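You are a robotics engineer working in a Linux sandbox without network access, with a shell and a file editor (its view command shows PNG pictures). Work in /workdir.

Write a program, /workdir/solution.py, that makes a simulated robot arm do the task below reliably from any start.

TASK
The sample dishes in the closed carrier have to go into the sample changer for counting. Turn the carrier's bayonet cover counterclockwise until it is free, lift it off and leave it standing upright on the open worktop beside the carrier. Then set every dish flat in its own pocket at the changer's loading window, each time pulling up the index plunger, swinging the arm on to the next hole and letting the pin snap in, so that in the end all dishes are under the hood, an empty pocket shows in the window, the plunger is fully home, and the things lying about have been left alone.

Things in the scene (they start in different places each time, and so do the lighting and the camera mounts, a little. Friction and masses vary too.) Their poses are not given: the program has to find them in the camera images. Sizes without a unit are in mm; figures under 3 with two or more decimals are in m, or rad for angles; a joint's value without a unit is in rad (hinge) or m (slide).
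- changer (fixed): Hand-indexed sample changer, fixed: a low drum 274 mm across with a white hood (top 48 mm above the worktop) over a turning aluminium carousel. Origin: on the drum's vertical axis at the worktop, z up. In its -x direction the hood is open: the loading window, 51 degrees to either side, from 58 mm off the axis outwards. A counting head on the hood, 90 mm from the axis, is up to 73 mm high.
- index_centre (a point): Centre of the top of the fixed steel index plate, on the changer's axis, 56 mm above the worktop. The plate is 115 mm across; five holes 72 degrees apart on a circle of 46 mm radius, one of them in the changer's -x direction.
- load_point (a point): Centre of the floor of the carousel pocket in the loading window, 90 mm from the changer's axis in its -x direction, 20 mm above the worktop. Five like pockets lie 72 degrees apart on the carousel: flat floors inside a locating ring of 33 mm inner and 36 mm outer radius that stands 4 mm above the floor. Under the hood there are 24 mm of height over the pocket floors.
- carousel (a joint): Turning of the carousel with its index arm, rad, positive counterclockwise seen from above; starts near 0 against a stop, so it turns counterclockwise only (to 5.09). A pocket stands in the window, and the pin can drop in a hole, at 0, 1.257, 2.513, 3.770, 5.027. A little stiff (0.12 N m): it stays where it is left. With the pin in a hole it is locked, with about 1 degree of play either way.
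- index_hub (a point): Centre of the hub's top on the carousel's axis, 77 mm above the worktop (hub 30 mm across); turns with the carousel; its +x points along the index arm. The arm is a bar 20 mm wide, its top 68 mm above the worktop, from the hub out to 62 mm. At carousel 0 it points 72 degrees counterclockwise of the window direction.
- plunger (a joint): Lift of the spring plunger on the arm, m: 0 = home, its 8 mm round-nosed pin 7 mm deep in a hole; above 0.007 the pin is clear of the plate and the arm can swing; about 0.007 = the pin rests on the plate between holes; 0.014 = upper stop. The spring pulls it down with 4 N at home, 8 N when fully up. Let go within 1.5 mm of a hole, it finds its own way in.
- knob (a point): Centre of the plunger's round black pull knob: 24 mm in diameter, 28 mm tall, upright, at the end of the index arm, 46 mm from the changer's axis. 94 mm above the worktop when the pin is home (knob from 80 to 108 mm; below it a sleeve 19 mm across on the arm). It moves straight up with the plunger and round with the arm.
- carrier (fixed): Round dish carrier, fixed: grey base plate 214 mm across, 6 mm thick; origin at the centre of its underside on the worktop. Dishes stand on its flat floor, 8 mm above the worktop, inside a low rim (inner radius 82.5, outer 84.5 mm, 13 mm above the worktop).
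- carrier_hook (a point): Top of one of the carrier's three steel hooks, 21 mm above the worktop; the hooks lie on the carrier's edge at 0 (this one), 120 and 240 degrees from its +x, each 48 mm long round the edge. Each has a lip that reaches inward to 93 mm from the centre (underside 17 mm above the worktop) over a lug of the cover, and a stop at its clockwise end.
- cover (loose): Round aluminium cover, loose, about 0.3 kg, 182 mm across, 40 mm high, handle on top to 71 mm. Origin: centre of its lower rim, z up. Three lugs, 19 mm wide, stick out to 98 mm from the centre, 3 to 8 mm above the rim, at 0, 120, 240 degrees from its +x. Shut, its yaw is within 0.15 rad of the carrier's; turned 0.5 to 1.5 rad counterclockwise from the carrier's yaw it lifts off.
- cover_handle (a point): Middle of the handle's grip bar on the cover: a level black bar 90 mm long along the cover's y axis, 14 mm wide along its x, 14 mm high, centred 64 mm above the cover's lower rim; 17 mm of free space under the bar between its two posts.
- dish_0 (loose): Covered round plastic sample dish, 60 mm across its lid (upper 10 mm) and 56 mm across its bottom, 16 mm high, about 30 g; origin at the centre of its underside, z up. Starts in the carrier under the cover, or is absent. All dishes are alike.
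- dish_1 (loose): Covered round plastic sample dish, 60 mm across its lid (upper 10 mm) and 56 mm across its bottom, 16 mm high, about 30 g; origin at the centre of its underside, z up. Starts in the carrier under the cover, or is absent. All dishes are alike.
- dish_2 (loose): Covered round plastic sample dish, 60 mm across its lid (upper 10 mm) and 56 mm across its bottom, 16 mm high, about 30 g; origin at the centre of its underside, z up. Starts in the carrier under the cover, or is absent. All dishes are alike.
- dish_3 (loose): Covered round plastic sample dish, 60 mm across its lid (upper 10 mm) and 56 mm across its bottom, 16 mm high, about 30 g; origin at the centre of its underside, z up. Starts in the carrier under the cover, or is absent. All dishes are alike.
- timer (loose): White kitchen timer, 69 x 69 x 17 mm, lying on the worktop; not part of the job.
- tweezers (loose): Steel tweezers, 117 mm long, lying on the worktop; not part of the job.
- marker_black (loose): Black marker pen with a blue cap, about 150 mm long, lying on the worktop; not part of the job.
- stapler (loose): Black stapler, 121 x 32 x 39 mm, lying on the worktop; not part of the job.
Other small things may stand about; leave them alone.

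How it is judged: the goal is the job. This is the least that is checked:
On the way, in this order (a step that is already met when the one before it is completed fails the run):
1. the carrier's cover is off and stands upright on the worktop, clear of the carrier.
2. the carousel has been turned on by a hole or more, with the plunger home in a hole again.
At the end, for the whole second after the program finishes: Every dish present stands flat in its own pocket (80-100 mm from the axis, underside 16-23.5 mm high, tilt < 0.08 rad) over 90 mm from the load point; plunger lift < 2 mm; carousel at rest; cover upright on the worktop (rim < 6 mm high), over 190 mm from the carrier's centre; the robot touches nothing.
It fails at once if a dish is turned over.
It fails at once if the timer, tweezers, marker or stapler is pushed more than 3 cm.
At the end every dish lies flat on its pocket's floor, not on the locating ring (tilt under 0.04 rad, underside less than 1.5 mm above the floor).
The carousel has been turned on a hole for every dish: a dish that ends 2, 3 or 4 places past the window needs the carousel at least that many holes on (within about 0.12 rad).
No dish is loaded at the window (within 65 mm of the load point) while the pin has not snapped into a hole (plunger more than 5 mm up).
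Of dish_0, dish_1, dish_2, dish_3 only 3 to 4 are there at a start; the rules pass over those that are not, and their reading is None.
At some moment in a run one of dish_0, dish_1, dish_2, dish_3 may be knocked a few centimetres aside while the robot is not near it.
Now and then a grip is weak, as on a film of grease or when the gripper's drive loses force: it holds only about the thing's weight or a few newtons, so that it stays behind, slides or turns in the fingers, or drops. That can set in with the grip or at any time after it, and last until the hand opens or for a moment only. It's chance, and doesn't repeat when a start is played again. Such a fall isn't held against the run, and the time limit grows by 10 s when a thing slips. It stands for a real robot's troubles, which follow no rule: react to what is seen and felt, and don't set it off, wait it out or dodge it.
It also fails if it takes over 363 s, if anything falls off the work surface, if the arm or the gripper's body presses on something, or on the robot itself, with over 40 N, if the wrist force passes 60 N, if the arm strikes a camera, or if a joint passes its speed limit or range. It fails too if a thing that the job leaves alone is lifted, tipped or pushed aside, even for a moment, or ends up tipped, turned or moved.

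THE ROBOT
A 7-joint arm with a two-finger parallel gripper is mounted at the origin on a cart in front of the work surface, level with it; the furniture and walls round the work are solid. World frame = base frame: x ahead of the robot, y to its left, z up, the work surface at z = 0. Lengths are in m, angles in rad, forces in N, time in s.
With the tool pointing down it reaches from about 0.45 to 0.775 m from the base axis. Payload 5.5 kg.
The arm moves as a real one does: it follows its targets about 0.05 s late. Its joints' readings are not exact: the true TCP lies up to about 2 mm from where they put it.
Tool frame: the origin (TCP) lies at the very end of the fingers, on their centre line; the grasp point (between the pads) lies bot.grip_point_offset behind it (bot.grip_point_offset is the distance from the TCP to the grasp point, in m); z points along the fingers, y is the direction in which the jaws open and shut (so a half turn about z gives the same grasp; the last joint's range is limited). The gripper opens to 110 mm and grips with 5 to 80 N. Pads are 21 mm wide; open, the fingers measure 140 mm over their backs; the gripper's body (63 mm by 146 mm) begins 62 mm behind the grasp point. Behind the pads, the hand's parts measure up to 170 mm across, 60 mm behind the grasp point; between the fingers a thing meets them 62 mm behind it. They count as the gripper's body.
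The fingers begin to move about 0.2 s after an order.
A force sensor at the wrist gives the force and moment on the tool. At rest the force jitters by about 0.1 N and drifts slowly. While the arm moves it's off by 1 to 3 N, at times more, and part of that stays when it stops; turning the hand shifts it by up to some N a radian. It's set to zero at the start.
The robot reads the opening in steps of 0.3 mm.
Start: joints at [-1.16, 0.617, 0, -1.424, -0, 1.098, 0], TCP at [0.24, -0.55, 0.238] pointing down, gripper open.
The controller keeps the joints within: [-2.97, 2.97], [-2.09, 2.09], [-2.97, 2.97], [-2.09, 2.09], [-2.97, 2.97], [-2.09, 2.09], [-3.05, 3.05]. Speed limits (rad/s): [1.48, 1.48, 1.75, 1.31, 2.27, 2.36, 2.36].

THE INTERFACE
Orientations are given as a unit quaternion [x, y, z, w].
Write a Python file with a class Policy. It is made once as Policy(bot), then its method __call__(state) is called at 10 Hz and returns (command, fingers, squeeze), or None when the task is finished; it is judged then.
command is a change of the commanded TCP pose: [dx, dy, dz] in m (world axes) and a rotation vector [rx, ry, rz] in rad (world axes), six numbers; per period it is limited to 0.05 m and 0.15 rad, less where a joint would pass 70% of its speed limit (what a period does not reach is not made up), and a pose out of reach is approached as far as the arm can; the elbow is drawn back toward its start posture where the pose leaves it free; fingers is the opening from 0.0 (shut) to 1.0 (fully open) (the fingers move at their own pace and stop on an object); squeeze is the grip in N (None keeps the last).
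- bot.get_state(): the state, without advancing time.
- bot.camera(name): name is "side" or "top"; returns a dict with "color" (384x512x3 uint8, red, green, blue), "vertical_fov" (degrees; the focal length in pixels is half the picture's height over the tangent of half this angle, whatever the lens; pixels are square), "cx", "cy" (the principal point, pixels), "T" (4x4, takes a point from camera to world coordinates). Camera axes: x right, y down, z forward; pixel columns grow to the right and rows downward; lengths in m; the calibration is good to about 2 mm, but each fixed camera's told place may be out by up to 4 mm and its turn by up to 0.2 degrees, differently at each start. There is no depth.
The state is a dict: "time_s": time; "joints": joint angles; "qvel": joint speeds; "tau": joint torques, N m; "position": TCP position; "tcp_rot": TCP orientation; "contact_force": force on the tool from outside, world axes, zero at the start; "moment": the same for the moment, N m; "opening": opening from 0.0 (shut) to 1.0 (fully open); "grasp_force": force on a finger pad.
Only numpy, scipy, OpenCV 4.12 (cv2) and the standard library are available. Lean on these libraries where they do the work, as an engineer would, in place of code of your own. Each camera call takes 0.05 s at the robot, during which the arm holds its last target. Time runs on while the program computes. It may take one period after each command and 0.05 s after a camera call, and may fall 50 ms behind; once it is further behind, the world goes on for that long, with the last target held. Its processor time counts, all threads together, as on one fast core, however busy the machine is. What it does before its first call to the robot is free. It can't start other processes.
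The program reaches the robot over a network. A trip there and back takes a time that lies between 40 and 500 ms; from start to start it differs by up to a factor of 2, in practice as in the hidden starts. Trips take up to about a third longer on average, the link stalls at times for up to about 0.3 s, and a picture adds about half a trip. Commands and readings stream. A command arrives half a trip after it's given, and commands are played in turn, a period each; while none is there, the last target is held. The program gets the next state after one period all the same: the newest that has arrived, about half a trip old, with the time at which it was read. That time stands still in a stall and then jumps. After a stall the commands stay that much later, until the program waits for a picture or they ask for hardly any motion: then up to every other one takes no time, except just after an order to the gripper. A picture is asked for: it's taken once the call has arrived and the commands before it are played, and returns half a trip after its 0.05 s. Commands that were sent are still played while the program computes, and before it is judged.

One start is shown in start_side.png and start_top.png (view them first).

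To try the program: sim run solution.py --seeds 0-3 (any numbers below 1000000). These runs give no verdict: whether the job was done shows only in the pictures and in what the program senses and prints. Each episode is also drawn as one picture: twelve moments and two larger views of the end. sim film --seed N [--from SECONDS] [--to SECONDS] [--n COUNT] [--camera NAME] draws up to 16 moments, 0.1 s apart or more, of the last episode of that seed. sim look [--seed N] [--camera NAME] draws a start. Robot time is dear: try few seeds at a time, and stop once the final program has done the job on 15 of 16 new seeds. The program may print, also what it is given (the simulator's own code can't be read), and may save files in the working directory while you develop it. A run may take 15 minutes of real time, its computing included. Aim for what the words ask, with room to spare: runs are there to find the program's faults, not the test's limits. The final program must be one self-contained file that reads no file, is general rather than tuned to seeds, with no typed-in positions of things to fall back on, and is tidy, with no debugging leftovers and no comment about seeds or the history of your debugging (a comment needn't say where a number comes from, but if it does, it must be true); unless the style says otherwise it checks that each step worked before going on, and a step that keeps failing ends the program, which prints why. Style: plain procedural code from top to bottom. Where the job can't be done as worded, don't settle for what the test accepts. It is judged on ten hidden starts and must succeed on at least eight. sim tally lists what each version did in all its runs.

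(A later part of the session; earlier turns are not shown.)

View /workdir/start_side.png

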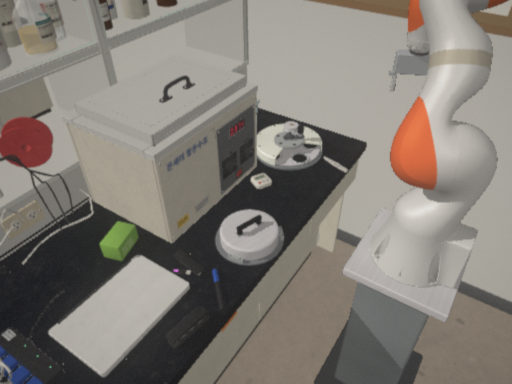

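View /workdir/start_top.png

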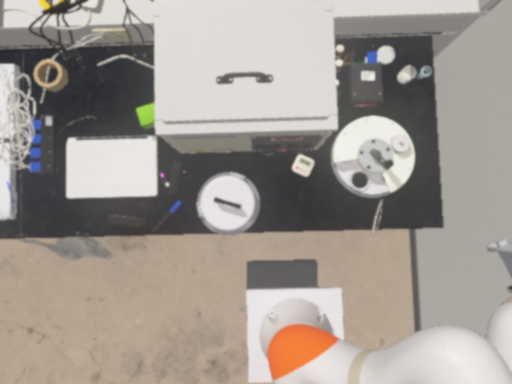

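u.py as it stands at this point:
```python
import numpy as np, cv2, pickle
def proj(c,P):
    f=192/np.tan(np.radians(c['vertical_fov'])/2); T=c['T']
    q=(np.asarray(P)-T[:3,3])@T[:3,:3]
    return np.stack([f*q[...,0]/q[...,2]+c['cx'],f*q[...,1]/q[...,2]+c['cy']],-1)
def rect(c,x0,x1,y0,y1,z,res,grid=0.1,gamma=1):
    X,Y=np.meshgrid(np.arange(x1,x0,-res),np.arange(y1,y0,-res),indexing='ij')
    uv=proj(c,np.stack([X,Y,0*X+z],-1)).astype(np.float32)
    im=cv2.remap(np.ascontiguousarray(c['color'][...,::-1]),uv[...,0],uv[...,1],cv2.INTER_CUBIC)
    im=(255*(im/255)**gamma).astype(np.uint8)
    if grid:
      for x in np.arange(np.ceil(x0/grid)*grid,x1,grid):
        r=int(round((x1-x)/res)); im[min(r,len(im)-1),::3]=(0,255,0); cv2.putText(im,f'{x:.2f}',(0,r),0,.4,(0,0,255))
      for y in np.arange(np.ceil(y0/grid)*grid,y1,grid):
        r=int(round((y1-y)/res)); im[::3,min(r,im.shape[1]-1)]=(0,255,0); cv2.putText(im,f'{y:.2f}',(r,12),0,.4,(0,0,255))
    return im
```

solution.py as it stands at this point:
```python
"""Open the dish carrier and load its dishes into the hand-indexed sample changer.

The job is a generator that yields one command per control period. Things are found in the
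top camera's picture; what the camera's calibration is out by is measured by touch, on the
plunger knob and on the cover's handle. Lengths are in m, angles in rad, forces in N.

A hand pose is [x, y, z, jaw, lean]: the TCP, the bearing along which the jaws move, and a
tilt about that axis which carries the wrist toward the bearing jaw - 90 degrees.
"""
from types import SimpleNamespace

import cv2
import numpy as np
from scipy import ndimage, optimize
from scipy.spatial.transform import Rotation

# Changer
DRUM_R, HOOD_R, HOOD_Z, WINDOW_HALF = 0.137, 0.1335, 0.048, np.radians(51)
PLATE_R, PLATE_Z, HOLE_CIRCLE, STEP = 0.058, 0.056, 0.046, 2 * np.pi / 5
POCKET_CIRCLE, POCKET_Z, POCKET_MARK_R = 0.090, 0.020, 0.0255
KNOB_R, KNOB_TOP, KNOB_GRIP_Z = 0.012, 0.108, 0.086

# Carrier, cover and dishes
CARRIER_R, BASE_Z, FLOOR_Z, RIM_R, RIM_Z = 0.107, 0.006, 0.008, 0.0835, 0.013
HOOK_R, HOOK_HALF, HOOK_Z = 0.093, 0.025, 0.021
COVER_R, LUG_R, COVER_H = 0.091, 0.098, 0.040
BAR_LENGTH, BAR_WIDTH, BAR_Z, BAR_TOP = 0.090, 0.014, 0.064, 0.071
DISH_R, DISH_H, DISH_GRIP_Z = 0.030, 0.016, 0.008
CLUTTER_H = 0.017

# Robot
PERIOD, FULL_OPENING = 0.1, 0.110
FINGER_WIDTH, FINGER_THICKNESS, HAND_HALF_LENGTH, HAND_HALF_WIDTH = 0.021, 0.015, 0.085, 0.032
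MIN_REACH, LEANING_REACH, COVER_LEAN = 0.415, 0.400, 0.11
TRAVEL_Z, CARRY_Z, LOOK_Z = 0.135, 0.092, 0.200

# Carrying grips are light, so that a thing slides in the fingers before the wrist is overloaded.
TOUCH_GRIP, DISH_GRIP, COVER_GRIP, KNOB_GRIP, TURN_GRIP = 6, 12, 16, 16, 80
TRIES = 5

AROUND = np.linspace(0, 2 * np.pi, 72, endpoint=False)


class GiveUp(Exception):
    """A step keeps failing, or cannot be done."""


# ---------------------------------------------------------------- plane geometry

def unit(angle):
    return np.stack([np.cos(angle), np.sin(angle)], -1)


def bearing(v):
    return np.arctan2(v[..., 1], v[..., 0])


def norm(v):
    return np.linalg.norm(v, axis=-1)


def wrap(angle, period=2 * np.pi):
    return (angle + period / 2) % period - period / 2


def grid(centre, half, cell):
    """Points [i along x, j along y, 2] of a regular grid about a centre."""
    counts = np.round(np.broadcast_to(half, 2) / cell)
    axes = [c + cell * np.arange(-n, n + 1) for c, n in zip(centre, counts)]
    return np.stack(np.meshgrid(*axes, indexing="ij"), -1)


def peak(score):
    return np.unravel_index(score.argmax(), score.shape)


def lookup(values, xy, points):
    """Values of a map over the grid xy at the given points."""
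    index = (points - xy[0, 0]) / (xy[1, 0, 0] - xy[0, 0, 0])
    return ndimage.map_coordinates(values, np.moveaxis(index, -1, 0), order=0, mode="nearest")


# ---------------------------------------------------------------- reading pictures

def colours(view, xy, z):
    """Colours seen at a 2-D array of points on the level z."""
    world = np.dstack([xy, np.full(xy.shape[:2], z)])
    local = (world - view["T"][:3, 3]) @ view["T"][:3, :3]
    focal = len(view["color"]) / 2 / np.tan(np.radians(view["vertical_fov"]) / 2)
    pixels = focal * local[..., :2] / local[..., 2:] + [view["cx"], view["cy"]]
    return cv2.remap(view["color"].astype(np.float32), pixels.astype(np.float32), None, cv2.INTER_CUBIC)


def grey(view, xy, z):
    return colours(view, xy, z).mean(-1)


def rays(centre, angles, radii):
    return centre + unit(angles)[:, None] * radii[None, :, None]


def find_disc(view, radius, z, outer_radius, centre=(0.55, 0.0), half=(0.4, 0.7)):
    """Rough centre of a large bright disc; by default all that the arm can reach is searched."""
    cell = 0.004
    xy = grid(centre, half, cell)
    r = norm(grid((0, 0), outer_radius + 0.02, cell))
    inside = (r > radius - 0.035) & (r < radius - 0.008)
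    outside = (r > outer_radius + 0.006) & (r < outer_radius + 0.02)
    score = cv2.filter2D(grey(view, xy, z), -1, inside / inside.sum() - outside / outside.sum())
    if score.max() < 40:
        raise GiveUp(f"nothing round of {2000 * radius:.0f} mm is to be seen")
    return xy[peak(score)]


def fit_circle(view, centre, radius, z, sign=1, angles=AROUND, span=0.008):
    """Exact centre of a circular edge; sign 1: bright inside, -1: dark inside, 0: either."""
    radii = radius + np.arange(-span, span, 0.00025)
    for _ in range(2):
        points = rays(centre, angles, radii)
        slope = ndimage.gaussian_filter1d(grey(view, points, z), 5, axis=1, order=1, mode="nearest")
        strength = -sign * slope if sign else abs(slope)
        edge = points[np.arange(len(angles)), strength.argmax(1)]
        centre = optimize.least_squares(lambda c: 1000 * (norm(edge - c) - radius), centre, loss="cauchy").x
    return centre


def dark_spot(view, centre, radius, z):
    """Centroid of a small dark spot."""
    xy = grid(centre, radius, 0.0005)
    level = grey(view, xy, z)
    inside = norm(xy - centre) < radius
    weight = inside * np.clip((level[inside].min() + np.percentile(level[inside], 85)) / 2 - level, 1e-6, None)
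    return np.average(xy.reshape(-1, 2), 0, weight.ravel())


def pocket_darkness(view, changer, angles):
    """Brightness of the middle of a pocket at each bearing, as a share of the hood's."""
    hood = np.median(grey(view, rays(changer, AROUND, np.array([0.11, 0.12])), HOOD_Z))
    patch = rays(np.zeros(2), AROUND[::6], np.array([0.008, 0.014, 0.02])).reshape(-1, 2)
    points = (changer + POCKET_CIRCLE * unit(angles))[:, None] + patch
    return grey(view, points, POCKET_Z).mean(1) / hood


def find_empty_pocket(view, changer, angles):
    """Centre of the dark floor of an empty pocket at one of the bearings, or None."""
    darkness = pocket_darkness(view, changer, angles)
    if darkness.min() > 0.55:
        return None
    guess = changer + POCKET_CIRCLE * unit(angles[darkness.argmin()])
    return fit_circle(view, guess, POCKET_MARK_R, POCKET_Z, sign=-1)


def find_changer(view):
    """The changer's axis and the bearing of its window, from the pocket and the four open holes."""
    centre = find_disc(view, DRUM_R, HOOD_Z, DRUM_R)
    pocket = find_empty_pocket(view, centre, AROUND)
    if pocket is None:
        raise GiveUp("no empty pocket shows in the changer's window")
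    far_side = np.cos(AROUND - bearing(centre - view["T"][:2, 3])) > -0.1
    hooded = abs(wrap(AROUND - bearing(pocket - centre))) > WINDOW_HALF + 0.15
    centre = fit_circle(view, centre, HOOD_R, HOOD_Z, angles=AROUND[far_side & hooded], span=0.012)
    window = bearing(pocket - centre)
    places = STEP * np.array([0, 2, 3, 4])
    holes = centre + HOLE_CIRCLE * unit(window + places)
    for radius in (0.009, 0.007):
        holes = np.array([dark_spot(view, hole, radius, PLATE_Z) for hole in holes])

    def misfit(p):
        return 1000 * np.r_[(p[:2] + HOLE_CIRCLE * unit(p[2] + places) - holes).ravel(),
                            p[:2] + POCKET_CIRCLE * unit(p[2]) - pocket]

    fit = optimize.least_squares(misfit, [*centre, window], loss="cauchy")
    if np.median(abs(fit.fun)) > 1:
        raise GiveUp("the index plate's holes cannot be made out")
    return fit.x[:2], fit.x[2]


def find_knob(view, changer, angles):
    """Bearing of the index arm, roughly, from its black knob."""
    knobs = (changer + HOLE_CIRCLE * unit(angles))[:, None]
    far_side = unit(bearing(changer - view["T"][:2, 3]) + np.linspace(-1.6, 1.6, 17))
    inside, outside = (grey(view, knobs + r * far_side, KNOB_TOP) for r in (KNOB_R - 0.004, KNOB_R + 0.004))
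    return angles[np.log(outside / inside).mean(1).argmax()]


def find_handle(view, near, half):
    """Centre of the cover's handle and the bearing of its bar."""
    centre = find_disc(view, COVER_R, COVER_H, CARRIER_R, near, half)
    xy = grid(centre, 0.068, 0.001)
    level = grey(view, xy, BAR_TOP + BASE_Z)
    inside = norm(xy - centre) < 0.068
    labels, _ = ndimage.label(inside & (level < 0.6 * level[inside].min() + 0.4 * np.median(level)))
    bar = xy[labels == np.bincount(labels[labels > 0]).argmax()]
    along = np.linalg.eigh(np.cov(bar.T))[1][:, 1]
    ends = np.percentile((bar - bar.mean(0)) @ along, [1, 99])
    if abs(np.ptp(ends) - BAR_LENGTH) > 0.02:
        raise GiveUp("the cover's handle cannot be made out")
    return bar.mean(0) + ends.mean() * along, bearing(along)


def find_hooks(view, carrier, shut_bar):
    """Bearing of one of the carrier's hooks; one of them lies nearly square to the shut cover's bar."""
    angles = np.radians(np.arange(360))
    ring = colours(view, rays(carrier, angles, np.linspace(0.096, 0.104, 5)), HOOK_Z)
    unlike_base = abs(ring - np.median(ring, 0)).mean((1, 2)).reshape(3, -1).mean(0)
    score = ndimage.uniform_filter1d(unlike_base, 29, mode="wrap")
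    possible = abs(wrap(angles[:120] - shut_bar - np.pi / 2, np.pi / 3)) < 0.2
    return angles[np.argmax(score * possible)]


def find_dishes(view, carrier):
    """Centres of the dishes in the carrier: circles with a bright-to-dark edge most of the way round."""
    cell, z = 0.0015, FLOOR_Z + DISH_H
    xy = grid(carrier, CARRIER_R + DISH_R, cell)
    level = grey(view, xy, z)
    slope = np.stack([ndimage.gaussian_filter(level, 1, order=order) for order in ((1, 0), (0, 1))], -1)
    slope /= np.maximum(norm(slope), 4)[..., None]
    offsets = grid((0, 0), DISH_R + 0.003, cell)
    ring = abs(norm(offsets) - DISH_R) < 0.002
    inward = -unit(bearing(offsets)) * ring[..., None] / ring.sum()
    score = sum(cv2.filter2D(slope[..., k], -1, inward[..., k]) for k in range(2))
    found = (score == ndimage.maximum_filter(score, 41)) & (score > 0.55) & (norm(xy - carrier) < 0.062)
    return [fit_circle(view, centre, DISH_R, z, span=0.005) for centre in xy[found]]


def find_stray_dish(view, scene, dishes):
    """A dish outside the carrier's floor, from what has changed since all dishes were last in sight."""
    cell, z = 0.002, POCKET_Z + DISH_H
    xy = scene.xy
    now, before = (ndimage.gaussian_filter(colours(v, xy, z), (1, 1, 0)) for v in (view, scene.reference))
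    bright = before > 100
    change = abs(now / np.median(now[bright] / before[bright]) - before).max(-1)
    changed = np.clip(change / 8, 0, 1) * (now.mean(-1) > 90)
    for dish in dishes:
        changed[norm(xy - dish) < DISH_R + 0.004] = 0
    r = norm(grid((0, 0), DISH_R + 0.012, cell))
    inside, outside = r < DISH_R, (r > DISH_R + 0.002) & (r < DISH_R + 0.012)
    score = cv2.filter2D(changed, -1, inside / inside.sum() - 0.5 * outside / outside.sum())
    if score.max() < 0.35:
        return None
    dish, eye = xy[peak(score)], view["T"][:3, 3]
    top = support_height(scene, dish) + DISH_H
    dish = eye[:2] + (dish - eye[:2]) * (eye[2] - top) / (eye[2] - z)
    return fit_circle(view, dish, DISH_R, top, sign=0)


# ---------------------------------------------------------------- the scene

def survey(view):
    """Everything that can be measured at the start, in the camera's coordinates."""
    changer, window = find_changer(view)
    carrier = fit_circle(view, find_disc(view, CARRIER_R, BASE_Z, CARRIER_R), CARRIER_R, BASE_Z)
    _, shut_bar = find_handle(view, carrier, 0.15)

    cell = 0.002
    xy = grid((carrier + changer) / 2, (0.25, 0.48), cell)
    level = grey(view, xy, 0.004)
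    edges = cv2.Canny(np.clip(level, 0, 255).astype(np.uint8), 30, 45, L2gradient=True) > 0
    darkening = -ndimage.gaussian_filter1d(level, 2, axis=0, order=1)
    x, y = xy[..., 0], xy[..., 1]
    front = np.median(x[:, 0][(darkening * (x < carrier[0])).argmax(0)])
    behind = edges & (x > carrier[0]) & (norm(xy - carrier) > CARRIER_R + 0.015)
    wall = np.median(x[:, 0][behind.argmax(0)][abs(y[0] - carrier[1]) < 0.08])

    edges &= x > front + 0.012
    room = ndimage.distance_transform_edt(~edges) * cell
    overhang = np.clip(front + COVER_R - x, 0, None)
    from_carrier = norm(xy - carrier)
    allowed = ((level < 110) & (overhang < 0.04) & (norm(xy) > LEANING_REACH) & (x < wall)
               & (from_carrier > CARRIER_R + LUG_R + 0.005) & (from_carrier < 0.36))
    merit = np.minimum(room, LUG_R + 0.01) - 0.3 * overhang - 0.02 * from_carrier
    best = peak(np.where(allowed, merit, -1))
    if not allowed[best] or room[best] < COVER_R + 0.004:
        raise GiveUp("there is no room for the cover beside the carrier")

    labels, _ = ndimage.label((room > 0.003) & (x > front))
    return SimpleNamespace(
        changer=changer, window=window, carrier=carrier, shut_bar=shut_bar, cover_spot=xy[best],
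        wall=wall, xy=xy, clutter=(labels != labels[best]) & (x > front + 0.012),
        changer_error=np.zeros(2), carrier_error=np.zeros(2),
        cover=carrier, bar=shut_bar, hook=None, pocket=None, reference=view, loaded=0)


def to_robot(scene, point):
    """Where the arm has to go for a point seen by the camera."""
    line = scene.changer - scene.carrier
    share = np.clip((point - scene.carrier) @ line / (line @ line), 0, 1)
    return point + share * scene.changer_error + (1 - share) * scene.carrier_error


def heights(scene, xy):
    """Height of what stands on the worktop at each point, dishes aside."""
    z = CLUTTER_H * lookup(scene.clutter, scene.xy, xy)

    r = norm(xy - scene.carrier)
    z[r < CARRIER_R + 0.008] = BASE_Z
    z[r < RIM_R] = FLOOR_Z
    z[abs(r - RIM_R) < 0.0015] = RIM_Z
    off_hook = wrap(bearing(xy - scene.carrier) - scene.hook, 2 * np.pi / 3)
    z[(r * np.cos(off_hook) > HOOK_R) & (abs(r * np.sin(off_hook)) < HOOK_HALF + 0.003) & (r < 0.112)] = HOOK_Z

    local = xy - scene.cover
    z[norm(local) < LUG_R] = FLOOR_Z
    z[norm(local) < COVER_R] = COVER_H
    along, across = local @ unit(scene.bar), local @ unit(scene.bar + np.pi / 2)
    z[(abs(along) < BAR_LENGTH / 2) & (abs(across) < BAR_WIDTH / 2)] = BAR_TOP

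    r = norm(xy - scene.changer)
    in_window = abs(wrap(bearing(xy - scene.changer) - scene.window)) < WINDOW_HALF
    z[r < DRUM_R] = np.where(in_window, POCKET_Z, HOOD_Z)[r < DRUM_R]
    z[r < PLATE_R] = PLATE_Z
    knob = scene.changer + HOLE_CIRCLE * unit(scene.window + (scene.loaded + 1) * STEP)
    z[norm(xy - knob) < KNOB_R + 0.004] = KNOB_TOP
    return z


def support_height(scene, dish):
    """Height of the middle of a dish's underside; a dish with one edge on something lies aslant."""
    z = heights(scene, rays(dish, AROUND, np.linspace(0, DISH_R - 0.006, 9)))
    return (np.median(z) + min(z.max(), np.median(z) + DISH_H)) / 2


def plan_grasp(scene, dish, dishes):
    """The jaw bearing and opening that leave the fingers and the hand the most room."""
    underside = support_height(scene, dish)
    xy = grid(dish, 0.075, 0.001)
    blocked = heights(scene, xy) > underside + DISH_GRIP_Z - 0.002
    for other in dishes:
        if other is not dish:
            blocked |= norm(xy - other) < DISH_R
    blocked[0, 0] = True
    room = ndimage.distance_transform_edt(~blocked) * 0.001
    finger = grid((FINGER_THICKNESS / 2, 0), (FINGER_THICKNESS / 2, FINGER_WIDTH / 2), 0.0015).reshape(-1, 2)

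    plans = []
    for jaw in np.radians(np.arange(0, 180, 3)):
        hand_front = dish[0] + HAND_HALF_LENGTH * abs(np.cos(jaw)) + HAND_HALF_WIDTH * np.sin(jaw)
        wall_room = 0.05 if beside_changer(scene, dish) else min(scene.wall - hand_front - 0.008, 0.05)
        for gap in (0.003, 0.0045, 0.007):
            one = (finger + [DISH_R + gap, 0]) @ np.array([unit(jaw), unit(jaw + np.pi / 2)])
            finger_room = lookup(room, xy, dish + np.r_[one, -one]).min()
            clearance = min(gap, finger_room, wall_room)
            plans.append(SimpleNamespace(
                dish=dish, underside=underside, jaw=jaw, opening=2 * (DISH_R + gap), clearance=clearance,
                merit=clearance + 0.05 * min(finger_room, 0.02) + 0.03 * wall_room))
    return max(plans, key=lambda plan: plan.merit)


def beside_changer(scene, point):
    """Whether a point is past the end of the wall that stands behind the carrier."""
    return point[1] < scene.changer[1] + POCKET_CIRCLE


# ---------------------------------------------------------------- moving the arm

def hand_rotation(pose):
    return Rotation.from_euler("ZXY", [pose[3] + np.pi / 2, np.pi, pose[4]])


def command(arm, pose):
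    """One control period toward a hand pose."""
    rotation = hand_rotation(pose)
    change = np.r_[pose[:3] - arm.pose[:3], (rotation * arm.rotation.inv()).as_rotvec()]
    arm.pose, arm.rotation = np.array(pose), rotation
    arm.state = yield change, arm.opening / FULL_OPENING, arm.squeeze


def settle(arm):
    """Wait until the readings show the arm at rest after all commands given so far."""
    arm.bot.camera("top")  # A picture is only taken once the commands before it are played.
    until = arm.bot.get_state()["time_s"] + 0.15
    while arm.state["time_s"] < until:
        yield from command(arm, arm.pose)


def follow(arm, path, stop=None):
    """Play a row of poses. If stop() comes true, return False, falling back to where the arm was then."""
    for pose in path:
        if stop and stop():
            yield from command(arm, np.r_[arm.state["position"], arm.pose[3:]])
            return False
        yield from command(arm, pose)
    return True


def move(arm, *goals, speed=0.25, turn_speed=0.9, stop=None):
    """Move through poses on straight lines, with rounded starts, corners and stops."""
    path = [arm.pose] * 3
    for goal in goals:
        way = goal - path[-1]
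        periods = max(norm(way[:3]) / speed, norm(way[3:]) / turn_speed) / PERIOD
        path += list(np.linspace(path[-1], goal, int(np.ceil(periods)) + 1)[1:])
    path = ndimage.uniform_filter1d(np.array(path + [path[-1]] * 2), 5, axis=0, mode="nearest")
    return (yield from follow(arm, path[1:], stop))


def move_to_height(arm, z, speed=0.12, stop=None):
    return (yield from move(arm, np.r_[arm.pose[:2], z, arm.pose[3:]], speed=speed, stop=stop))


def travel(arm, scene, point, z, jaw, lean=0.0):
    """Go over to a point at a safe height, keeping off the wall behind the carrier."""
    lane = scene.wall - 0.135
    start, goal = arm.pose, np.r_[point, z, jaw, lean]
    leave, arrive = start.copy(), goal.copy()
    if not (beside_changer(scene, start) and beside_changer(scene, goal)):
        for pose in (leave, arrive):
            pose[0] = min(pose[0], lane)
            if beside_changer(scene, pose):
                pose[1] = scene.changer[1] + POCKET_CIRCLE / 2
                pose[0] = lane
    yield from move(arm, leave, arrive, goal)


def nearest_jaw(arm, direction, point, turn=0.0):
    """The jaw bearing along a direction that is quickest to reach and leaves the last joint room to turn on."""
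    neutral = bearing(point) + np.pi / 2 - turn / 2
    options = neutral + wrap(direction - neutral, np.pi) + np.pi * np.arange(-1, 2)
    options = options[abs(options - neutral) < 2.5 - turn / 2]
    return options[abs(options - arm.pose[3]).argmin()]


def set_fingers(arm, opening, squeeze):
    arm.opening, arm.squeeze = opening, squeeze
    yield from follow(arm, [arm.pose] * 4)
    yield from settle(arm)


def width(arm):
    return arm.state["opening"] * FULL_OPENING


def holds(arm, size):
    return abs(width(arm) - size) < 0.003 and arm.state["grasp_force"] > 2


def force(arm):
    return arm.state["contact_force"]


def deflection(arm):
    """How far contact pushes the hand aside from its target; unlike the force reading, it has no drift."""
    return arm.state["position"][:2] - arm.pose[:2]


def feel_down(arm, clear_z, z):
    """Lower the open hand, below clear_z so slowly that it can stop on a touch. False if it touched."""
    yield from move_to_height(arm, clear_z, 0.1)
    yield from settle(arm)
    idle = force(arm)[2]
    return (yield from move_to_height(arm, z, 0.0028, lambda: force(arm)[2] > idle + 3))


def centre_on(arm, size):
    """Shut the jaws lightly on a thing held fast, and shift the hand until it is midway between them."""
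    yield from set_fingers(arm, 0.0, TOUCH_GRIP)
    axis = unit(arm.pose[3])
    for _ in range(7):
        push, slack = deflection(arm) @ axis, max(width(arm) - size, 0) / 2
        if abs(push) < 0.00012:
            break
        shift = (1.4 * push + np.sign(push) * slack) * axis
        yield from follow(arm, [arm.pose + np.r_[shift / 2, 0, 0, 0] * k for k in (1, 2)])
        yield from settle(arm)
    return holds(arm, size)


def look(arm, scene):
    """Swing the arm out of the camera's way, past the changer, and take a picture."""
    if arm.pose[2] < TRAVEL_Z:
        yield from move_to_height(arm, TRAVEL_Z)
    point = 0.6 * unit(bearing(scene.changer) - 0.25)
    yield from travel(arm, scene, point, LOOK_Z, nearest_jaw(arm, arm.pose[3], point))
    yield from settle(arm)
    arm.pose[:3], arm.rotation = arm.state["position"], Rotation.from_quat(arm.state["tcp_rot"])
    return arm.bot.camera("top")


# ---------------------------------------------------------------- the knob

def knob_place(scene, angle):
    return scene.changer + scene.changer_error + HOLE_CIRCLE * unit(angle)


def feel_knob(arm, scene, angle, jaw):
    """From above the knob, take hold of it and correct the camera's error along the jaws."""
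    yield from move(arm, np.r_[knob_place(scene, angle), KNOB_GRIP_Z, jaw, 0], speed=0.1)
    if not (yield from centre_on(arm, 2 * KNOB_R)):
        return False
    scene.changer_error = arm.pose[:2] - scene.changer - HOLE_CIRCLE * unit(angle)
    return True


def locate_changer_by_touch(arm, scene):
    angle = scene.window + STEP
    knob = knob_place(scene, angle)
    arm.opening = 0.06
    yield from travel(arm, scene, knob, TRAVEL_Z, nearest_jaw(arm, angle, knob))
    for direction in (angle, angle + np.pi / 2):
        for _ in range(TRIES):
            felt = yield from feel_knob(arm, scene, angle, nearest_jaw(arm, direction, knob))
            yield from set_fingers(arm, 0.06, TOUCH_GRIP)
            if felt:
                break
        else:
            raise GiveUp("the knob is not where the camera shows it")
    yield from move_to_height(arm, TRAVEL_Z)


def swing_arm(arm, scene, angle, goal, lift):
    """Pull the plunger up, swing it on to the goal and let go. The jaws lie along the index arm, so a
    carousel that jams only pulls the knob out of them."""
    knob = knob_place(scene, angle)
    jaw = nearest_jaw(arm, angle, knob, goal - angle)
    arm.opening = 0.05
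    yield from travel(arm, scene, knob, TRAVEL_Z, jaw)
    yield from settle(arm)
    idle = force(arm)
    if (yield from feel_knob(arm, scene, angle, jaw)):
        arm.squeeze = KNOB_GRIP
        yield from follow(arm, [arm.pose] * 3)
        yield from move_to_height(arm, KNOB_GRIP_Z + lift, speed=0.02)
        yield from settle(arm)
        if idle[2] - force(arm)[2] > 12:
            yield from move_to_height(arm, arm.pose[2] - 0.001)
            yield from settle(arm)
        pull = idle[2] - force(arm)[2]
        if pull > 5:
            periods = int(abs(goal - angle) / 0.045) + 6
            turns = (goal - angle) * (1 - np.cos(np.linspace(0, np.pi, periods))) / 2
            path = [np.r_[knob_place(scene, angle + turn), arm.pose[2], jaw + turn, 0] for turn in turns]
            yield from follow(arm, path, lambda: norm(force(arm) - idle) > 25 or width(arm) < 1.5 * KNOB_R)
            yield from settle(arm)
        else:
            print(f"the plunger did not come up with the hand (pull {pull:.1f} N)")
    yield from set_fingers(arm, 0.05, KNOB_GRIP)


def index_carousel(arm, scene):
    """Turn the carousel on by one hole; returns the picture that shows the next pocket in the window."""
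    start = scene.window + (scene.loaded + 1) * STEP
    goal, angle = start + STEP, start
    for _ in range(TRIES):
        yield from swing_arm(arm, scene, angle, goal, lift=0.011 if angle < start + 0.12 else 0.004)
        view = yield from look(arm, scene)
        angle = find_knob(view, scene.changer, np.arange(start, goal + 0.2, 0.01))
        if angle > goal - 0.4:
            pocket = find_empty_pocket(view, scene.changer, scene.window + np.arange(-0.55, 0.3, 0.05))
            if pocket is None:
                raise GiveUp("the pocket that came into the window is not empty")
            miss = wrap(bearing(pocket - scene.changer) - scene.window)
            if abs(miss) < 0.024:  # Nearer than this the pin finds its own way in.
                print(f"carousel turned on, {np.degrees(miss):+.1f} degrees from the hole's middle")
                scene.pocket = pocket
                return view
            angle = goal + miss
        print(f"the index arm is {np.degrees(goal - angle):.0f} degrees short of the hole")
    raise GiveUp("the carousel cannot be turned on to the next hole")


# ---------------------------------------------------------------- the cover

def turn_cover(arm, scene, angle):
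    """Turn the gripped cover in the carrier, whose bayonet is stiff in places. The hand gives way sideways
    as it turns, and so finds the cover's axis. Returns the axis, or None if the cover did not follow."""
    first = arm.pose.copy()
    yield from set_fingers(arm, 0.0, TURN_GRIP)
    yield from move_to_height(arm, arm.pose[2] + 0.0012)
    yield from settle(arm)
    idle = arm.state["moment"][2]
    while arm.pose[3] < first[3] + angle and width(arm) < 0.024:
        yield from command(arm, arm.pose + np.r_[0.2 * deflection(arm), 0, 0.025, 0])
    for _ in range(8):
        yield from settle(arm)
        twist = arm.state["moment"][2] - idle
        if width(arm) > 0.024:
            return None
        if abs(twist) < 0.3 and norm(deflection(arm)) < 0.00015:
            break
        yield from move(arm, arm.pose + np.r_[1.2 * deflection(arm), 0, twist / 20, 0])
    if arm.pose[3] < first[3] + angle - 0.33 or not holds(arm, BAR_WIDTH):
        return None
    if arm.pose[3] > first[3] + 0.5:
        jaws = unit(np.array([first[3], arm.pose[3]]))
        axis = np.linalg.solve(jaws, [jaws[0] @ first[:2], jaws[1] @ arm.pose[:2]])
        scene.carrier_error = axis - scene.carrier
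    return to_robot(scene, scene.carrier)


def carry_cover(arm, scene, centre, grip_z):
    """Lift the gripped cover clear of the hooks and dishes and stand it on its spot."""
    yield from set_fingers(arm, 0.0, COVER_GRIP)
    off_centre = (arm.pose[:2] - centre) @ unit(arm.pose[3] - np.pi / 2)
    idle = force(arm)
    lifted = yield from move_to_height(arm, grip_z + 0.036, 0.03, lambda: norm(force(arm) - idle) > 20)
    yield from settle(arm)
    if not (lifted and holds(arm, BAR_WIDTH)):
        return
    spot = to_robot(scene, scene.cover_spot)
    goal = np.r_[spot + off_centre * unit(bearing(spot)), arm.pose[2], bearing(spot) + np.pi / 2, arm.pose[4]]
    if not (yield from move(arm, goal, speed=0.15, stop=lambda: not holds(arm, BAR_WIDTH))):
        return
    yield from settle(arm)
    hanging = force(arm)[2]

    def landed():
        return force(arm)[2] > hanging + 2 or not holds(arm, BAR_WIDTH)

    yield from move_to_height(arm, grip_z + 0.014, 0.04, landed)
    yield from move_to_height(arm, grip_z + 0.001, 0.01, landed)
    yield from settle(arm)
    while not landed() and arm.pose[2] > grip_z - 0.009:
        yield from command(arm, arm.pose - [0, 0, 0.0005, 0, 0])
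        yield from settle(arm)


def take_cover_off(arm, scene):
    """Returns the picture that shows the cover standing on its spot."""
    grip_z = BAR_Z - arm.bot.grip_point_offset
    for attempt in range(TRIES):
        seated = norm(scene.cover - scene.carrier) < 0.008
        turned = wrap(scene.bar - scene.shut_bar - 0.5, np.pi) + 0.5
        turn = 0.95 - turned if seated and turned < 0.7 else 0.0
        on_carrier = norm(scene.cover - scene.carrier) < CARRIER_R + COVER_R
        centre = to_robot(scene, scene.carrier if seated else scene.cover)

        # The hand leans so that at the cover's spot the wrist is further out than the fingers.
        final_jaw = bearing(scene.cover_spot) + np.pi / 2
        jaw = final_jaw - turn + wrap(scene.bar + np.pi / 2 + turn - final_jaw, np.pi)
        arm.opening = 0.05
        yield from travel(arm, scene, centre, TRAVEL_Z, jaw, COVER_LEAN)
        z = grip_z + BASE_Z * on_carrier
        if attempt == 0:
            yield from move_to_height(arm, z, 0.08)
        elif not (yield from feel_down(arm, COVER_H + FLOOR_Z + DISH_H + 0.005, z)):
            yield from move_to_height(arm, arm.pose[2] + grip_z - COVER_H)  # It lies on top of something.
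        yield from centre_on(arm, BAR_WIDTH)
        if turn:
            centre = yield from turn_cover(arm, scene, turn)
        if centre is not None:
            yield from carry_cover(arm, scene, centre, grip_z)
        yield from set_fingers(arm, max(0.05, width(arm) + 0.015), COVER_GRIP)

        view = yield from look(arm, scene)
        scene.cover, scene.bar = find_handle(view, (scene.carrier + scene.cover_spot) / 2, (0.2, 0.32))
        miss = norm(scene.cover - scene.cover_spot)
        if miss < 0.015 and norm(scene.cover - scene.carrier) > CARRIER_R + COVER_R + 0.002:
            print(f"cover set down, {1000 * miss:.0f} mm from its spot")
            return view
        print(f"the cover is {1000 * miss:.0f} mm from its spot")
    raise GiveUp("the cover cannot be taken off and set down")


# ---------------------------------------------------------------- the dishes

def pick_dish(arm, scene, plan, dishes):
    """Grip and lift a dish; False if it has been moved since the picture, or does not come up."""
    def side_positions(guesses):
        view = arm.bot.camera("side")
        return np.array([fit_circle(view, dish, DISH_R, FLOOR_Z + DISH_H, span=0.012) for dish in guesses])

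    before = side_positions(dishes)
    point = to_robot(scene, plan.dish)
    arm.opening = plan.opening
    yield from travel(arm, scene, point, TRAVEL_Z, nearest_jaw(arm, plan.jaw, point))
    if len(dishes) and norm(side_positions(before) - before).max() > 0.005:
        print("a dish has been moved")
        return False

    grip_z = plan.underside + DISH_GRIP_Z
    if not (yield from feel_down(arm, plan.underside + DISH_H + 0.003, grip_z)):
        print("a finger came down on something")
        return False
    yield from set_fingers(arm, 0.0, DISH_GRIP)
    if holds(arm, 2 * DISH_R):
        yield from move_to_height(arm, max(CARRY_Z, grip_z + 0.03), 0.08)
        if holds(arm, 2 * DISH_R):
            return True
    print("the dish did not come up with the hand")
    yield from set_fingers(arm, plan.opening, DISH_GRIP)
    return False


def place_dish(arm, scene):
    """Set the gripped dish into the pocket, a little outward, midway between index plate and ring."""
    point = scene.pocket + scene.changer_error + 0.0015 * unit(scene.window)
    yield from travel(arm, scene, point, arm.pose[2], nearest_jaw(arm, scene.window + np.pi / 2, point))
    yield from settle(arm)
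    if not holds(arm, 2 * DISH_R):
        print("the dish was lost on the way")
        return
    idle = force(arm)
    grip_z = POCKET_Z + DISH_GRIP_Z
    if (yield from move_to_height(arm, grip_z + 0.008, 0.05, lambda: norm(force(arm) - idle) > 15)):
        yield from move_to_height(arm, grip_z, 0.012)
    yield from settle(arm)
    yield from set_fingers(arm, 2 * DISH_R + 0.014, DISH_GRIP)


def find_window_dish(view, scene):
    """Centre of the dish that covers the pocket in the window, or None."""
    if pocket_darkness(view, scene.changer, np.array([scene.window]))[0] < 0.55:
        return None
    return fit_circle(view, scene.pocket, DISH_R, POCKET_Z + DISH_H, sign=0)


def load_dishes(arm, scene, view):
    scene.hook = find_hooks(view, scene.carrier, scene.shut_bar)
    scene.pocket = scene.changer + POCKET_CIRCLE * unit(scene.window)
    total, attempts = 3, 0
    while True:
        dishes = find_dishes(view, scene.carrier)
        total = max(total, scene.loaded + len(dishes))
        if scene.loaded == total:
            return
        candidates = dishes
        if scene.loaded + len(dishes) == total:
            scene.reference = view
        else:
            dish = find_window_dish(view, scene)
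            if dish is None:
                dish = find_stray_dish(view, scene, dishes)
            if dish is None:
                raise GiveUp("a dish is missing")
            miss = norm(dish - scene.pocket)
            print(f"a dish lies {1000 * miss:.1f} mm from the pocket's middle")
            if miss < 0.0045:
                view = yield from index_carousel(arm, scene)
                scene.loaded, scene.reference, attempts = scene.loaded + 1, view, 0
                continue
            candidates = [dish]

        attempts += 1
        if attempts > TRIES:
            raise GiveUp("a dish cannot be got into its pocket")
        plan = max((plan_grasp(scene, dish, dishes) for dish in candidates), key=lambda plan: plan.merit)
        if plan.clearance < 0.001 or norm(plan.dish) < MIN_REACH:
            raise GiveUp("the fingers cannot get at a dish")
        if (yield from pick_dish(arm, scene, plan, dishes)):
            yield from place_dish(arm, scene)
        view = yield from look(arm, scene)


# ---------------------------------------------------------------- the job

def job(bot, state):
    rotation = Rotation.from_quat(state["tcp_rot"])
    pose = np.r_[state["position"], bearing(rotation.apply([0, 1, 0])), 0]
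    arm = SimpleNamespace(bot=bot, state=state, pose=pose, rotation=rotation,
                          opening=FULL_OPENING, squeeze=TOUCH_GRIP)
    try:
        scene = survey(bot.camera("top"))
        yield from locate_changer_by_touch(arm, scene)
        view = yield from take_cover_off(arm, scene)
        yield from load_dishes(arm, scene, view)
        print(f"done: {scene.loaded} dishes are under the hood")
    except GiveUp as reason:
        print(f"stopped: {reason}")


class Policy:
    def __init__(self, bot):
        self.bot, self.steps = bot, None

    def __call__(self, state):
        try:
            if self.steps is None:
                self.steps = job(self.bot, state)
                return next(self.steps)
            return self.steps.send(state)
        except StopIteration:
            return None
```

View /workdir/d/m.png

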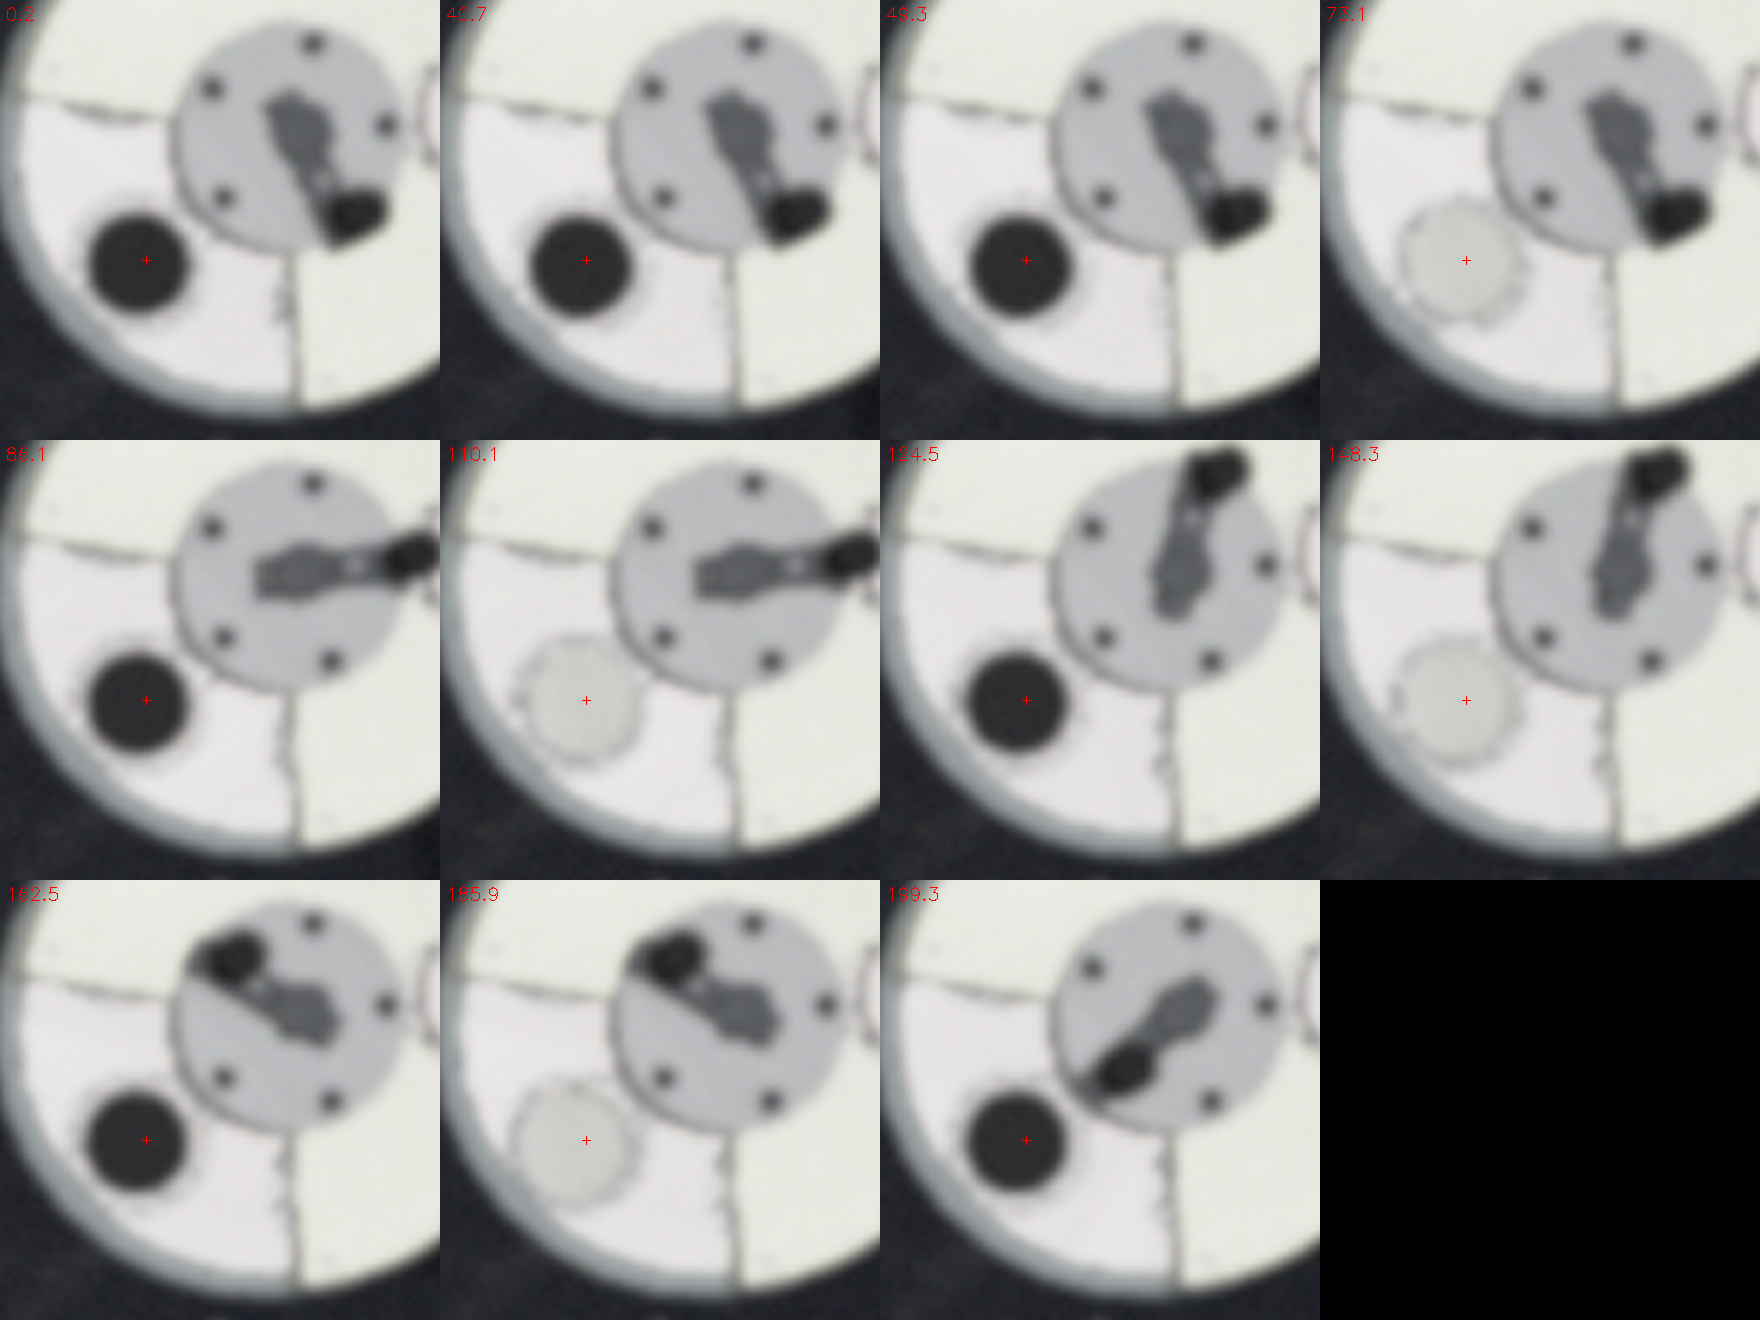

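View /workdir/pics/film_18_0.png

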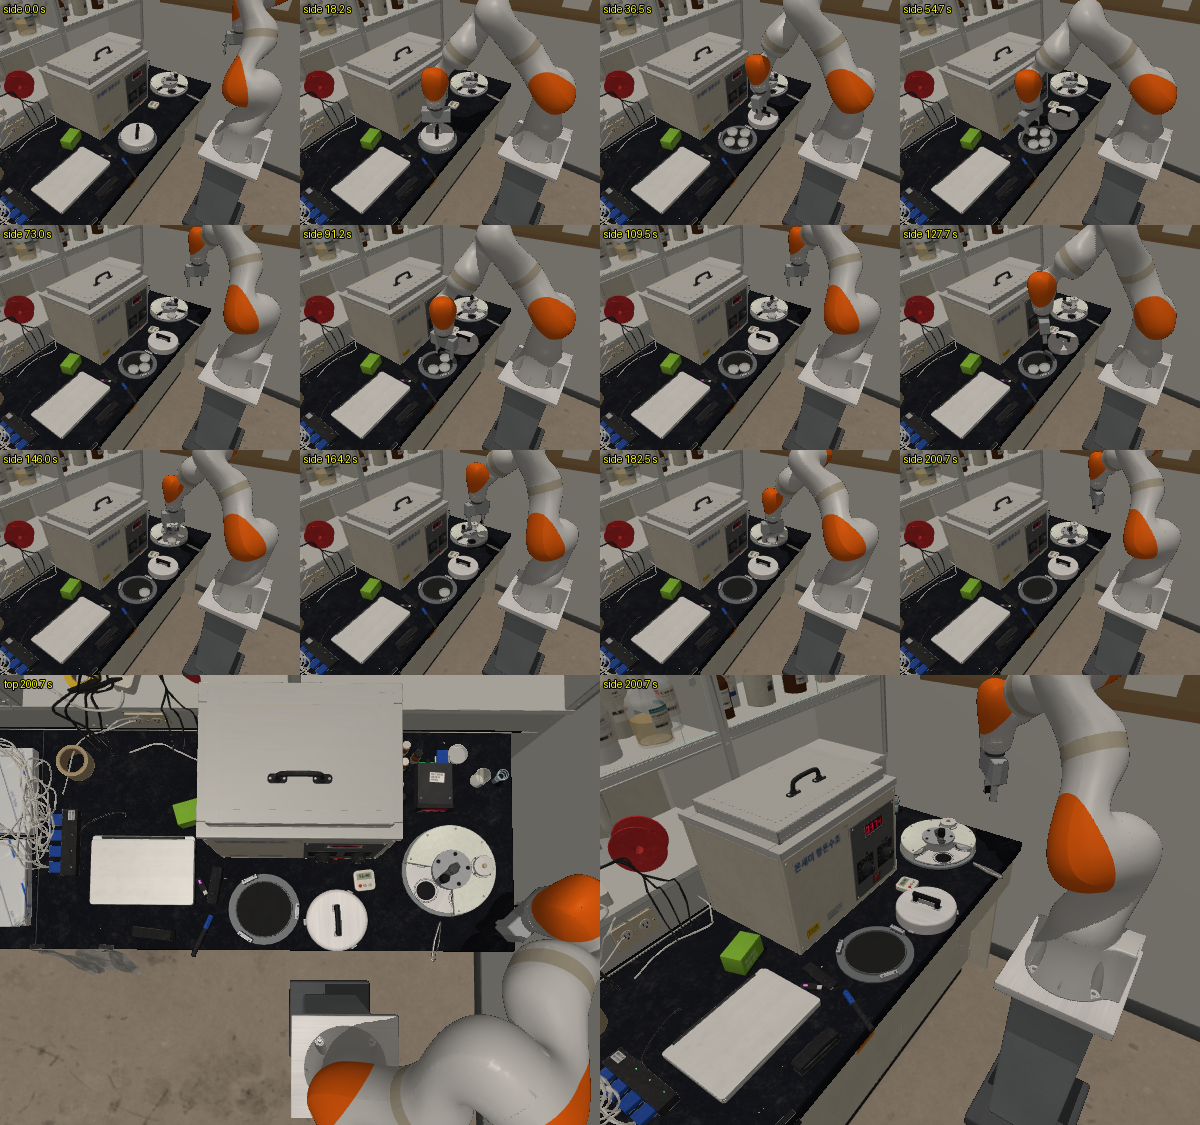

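```bash
cd /workdir; python3 - <<'E'
s=open('solution.py').read()
s=s.replace("arm.pose - [0, 0, 0.0005, 0, 0]","arm.pose - [0, 0, 0.0004, 0, 0]")
s=s.replace('''    goal, angle = start + STEP, start
''','''    goal, angle = start + STEP, start + play(scene)
''').replace('''            miss = wrap(bearing(pocket - scene.changer) - scene.window)
            if abs(miss) < 0.024:  # Nearer than this the pin finds its own way in.
                print(f"carousel turned on, {np.degrees(miss):+.1f} degrees from the hole's middle")
                scene.pocket = pocket
                return view
            angle = goal + miss
''','''            scene.pocket = pocket
            if abs(play(scene)) < 0.024:  # Nearer than this the pin finds its own way in.
                print(f"carousel turned on, {np.degrees(play(scene)):+.1f} degrees from the hole's middle")
                return view
            angle = goal + play(scene)
''').replace('''def feel_knob(''','''def play(scene):
    """How far the pocket last seen in the window is turned past the window's middle."""
    return wrap(bearing(scene.pocket - scene.changer) - scene.window)


def feel_knob(''').replace('''    scene.pocket = scene.changer + POCKET_CIRCLE * unit(scene.window)
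''','''    scene.pocket = find_empty_pocket(view, scene.changer, np.array([scene.window]))
    # Feeling the knob may have turned the carousel within its play.
    scene.changer_error -= HOLE_CIRCLE * play(scene) * unit(scene.window + STEP + np.pi / 2)
''').replace('''            yield from settle(arm)
        else:
            print(f"the plunger''','''            yield from settle(arm)
            if holds(arm, 2 * KNOB_R):
                scene.changer_error += 1.2 * (deflection(arm) @ unit(goal)) * unit(goal)
        else:
            print(f"the plunger''')
open('solution.py','w').write(s)
E
python3 - <<'E'
from u import *
from solution import *
L=pickle.load(open('d/run_2701.pkl','rb')); s=L['scene']
for t,n,who,v in L['pics'][1:]:
    if n=='top': print(round(t),(np.array(find_dishes(v,s.carrier))*1e3).round(1).tolist())
E
sim run dev.py --seeds 1-4
```

```text
41 [[420.8, 260.0], [451.8, 196.6], [483.4, 293.3], [514.8, 226.1]]
49 [[414.2, 255.9], [451.8, 196.5], [456.2, 298.5], [514.8, 226.1]]
73 [[414.0, 255.9], [451.8, 196.5], [456.0, 298.2]]
86 [[414.4, 255.9], [451.8, 196.6], [455.9, 298.2]]
110 [[414.3, 255.7], [456.0, 298.2]]
125 [[414.1, 255.8], [456.1, 298.1]]
148 [[414.5, 255.8]]
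163 [[414.5, 255.9]]
186 []
199 []
seed 1: ran (67.68 s, 0.07 s of it while the program computed)
  peaks (forces smoothed over 0.04 s; joint_speed as a share of its limit): {'wrist_N': 25.7, 'joint_speed': 0.59}
  printed:
    d/run_5199.pkl
    35.5 the cover is 218 mm from its spot
    66.3 stopped: the cover's handle cannot be made out
    err [ 2.1 -3.2] [-0.2 -0.9]
seed 2: ran (187.4 s, 0.14 s of it while the program computed)
  peaks (forces smoothed over 0.04 s; joint_speed as a share of its limit): {'wrist_N': 16.55, 'joint_speed': 0.5}
  printed:
    d/run_385.pkl
    42.0 cover set down, 3 mm from its spot
    63.7 a dish lies 7.3 mm from the pocket's middle
    81.9 a dish lies 3.6 mm from the pocket's middle
    94.7 carousel turned on, -0.4 degrees from the hole's middle
    116.6 a dish lies 3.7 mm from the pocket's middle
    132.3 carousel turned on, -0.3 degrees from the hole's middle
    154.5 a dish lies 6.7 mm from the pocket's middle
    172.3 a dish lies 1.6 mm from the pocket's middle
    186.0 carousel turned on, +1.2 degrees from the hole's middle
    186.0 done: 3 dishes are under the hood
    err [-2.8  1.2] [-4.1 -2.1]
seed 3: ran (157.81 s, 0.15 s of it while the program computed)
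  peaks (forces smoothed over 0.04 s; joint_speed as a share of its limit): {'wrist_N': 23.32, 'joint_speed': 0.54}
  printed:
    d/run_5216.pkl
    45.6 cover set down, 1 mm from its spot
    68.6 a dish lies 4.5 mm from the pocket's middle
    81.6 carousel turned on, -0.6 degrees from the hole's middle
    104.8 a dish lies 2.6 mm from the pocket's middle
    118.7 carousel turned on, +0.2 degrees from the hole's middle
    142.5 a dish lies 2.1 mm from the pocket's middle
    156.4 carousel turned on, -0.4 degrees from the hole's middle
    156.4 done: 3 dishes are under the hood
    err [0.2 5.8] [-0.6  3.6]
seed 4: ran (210.07 s, 0.32 s of it while the program computed)
  peaks (forces smoothed over 0.04 s; joint_speed as a share of its limit): {'wrist_N': 13.3, 'joint_speed': 0.53}
  printed:
    d/run_2998.pkl
    40.9 cover set down, 4 mm from its spot
    44.7 a dish has been moved
    71.7 a dish lies 1.1 mm from the pocket's middle
    84.1 carousel turned on, -0.1 degrees from the hole's middle
    106.4 a dish lies 4.7 mm from the pocket's middle
    125.2 a dish lies 2.0 mm from the pocket's middle
    138.2 carousel turned on, -0.1 degrees from the hole's middle
    160.1 a dish lies 4.1 mm from the pocket's middle
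    173.1 carousel turned on, -0.3 degrees from the hole's middle
    196.0 a dish lies 3.0 mm from the pocket's middle
    208.7 carousel turned on, -0.1 degrees from the hole's middle
    208.7 done: 4 dishes are under the hood
    err [ 6.8 -0.3] [1.9 0.2]
seed 1 drawn, picture: /workdir/pics/film_22_1.png
seed 2 drawn, picture: /workdir/pics/film_22_2.png
seed 3 drawn, picture: /workdir/pics/film_22_3.png
seed 4 drawn, picture: /workdir/pics/film_22_4.png
4 run
```

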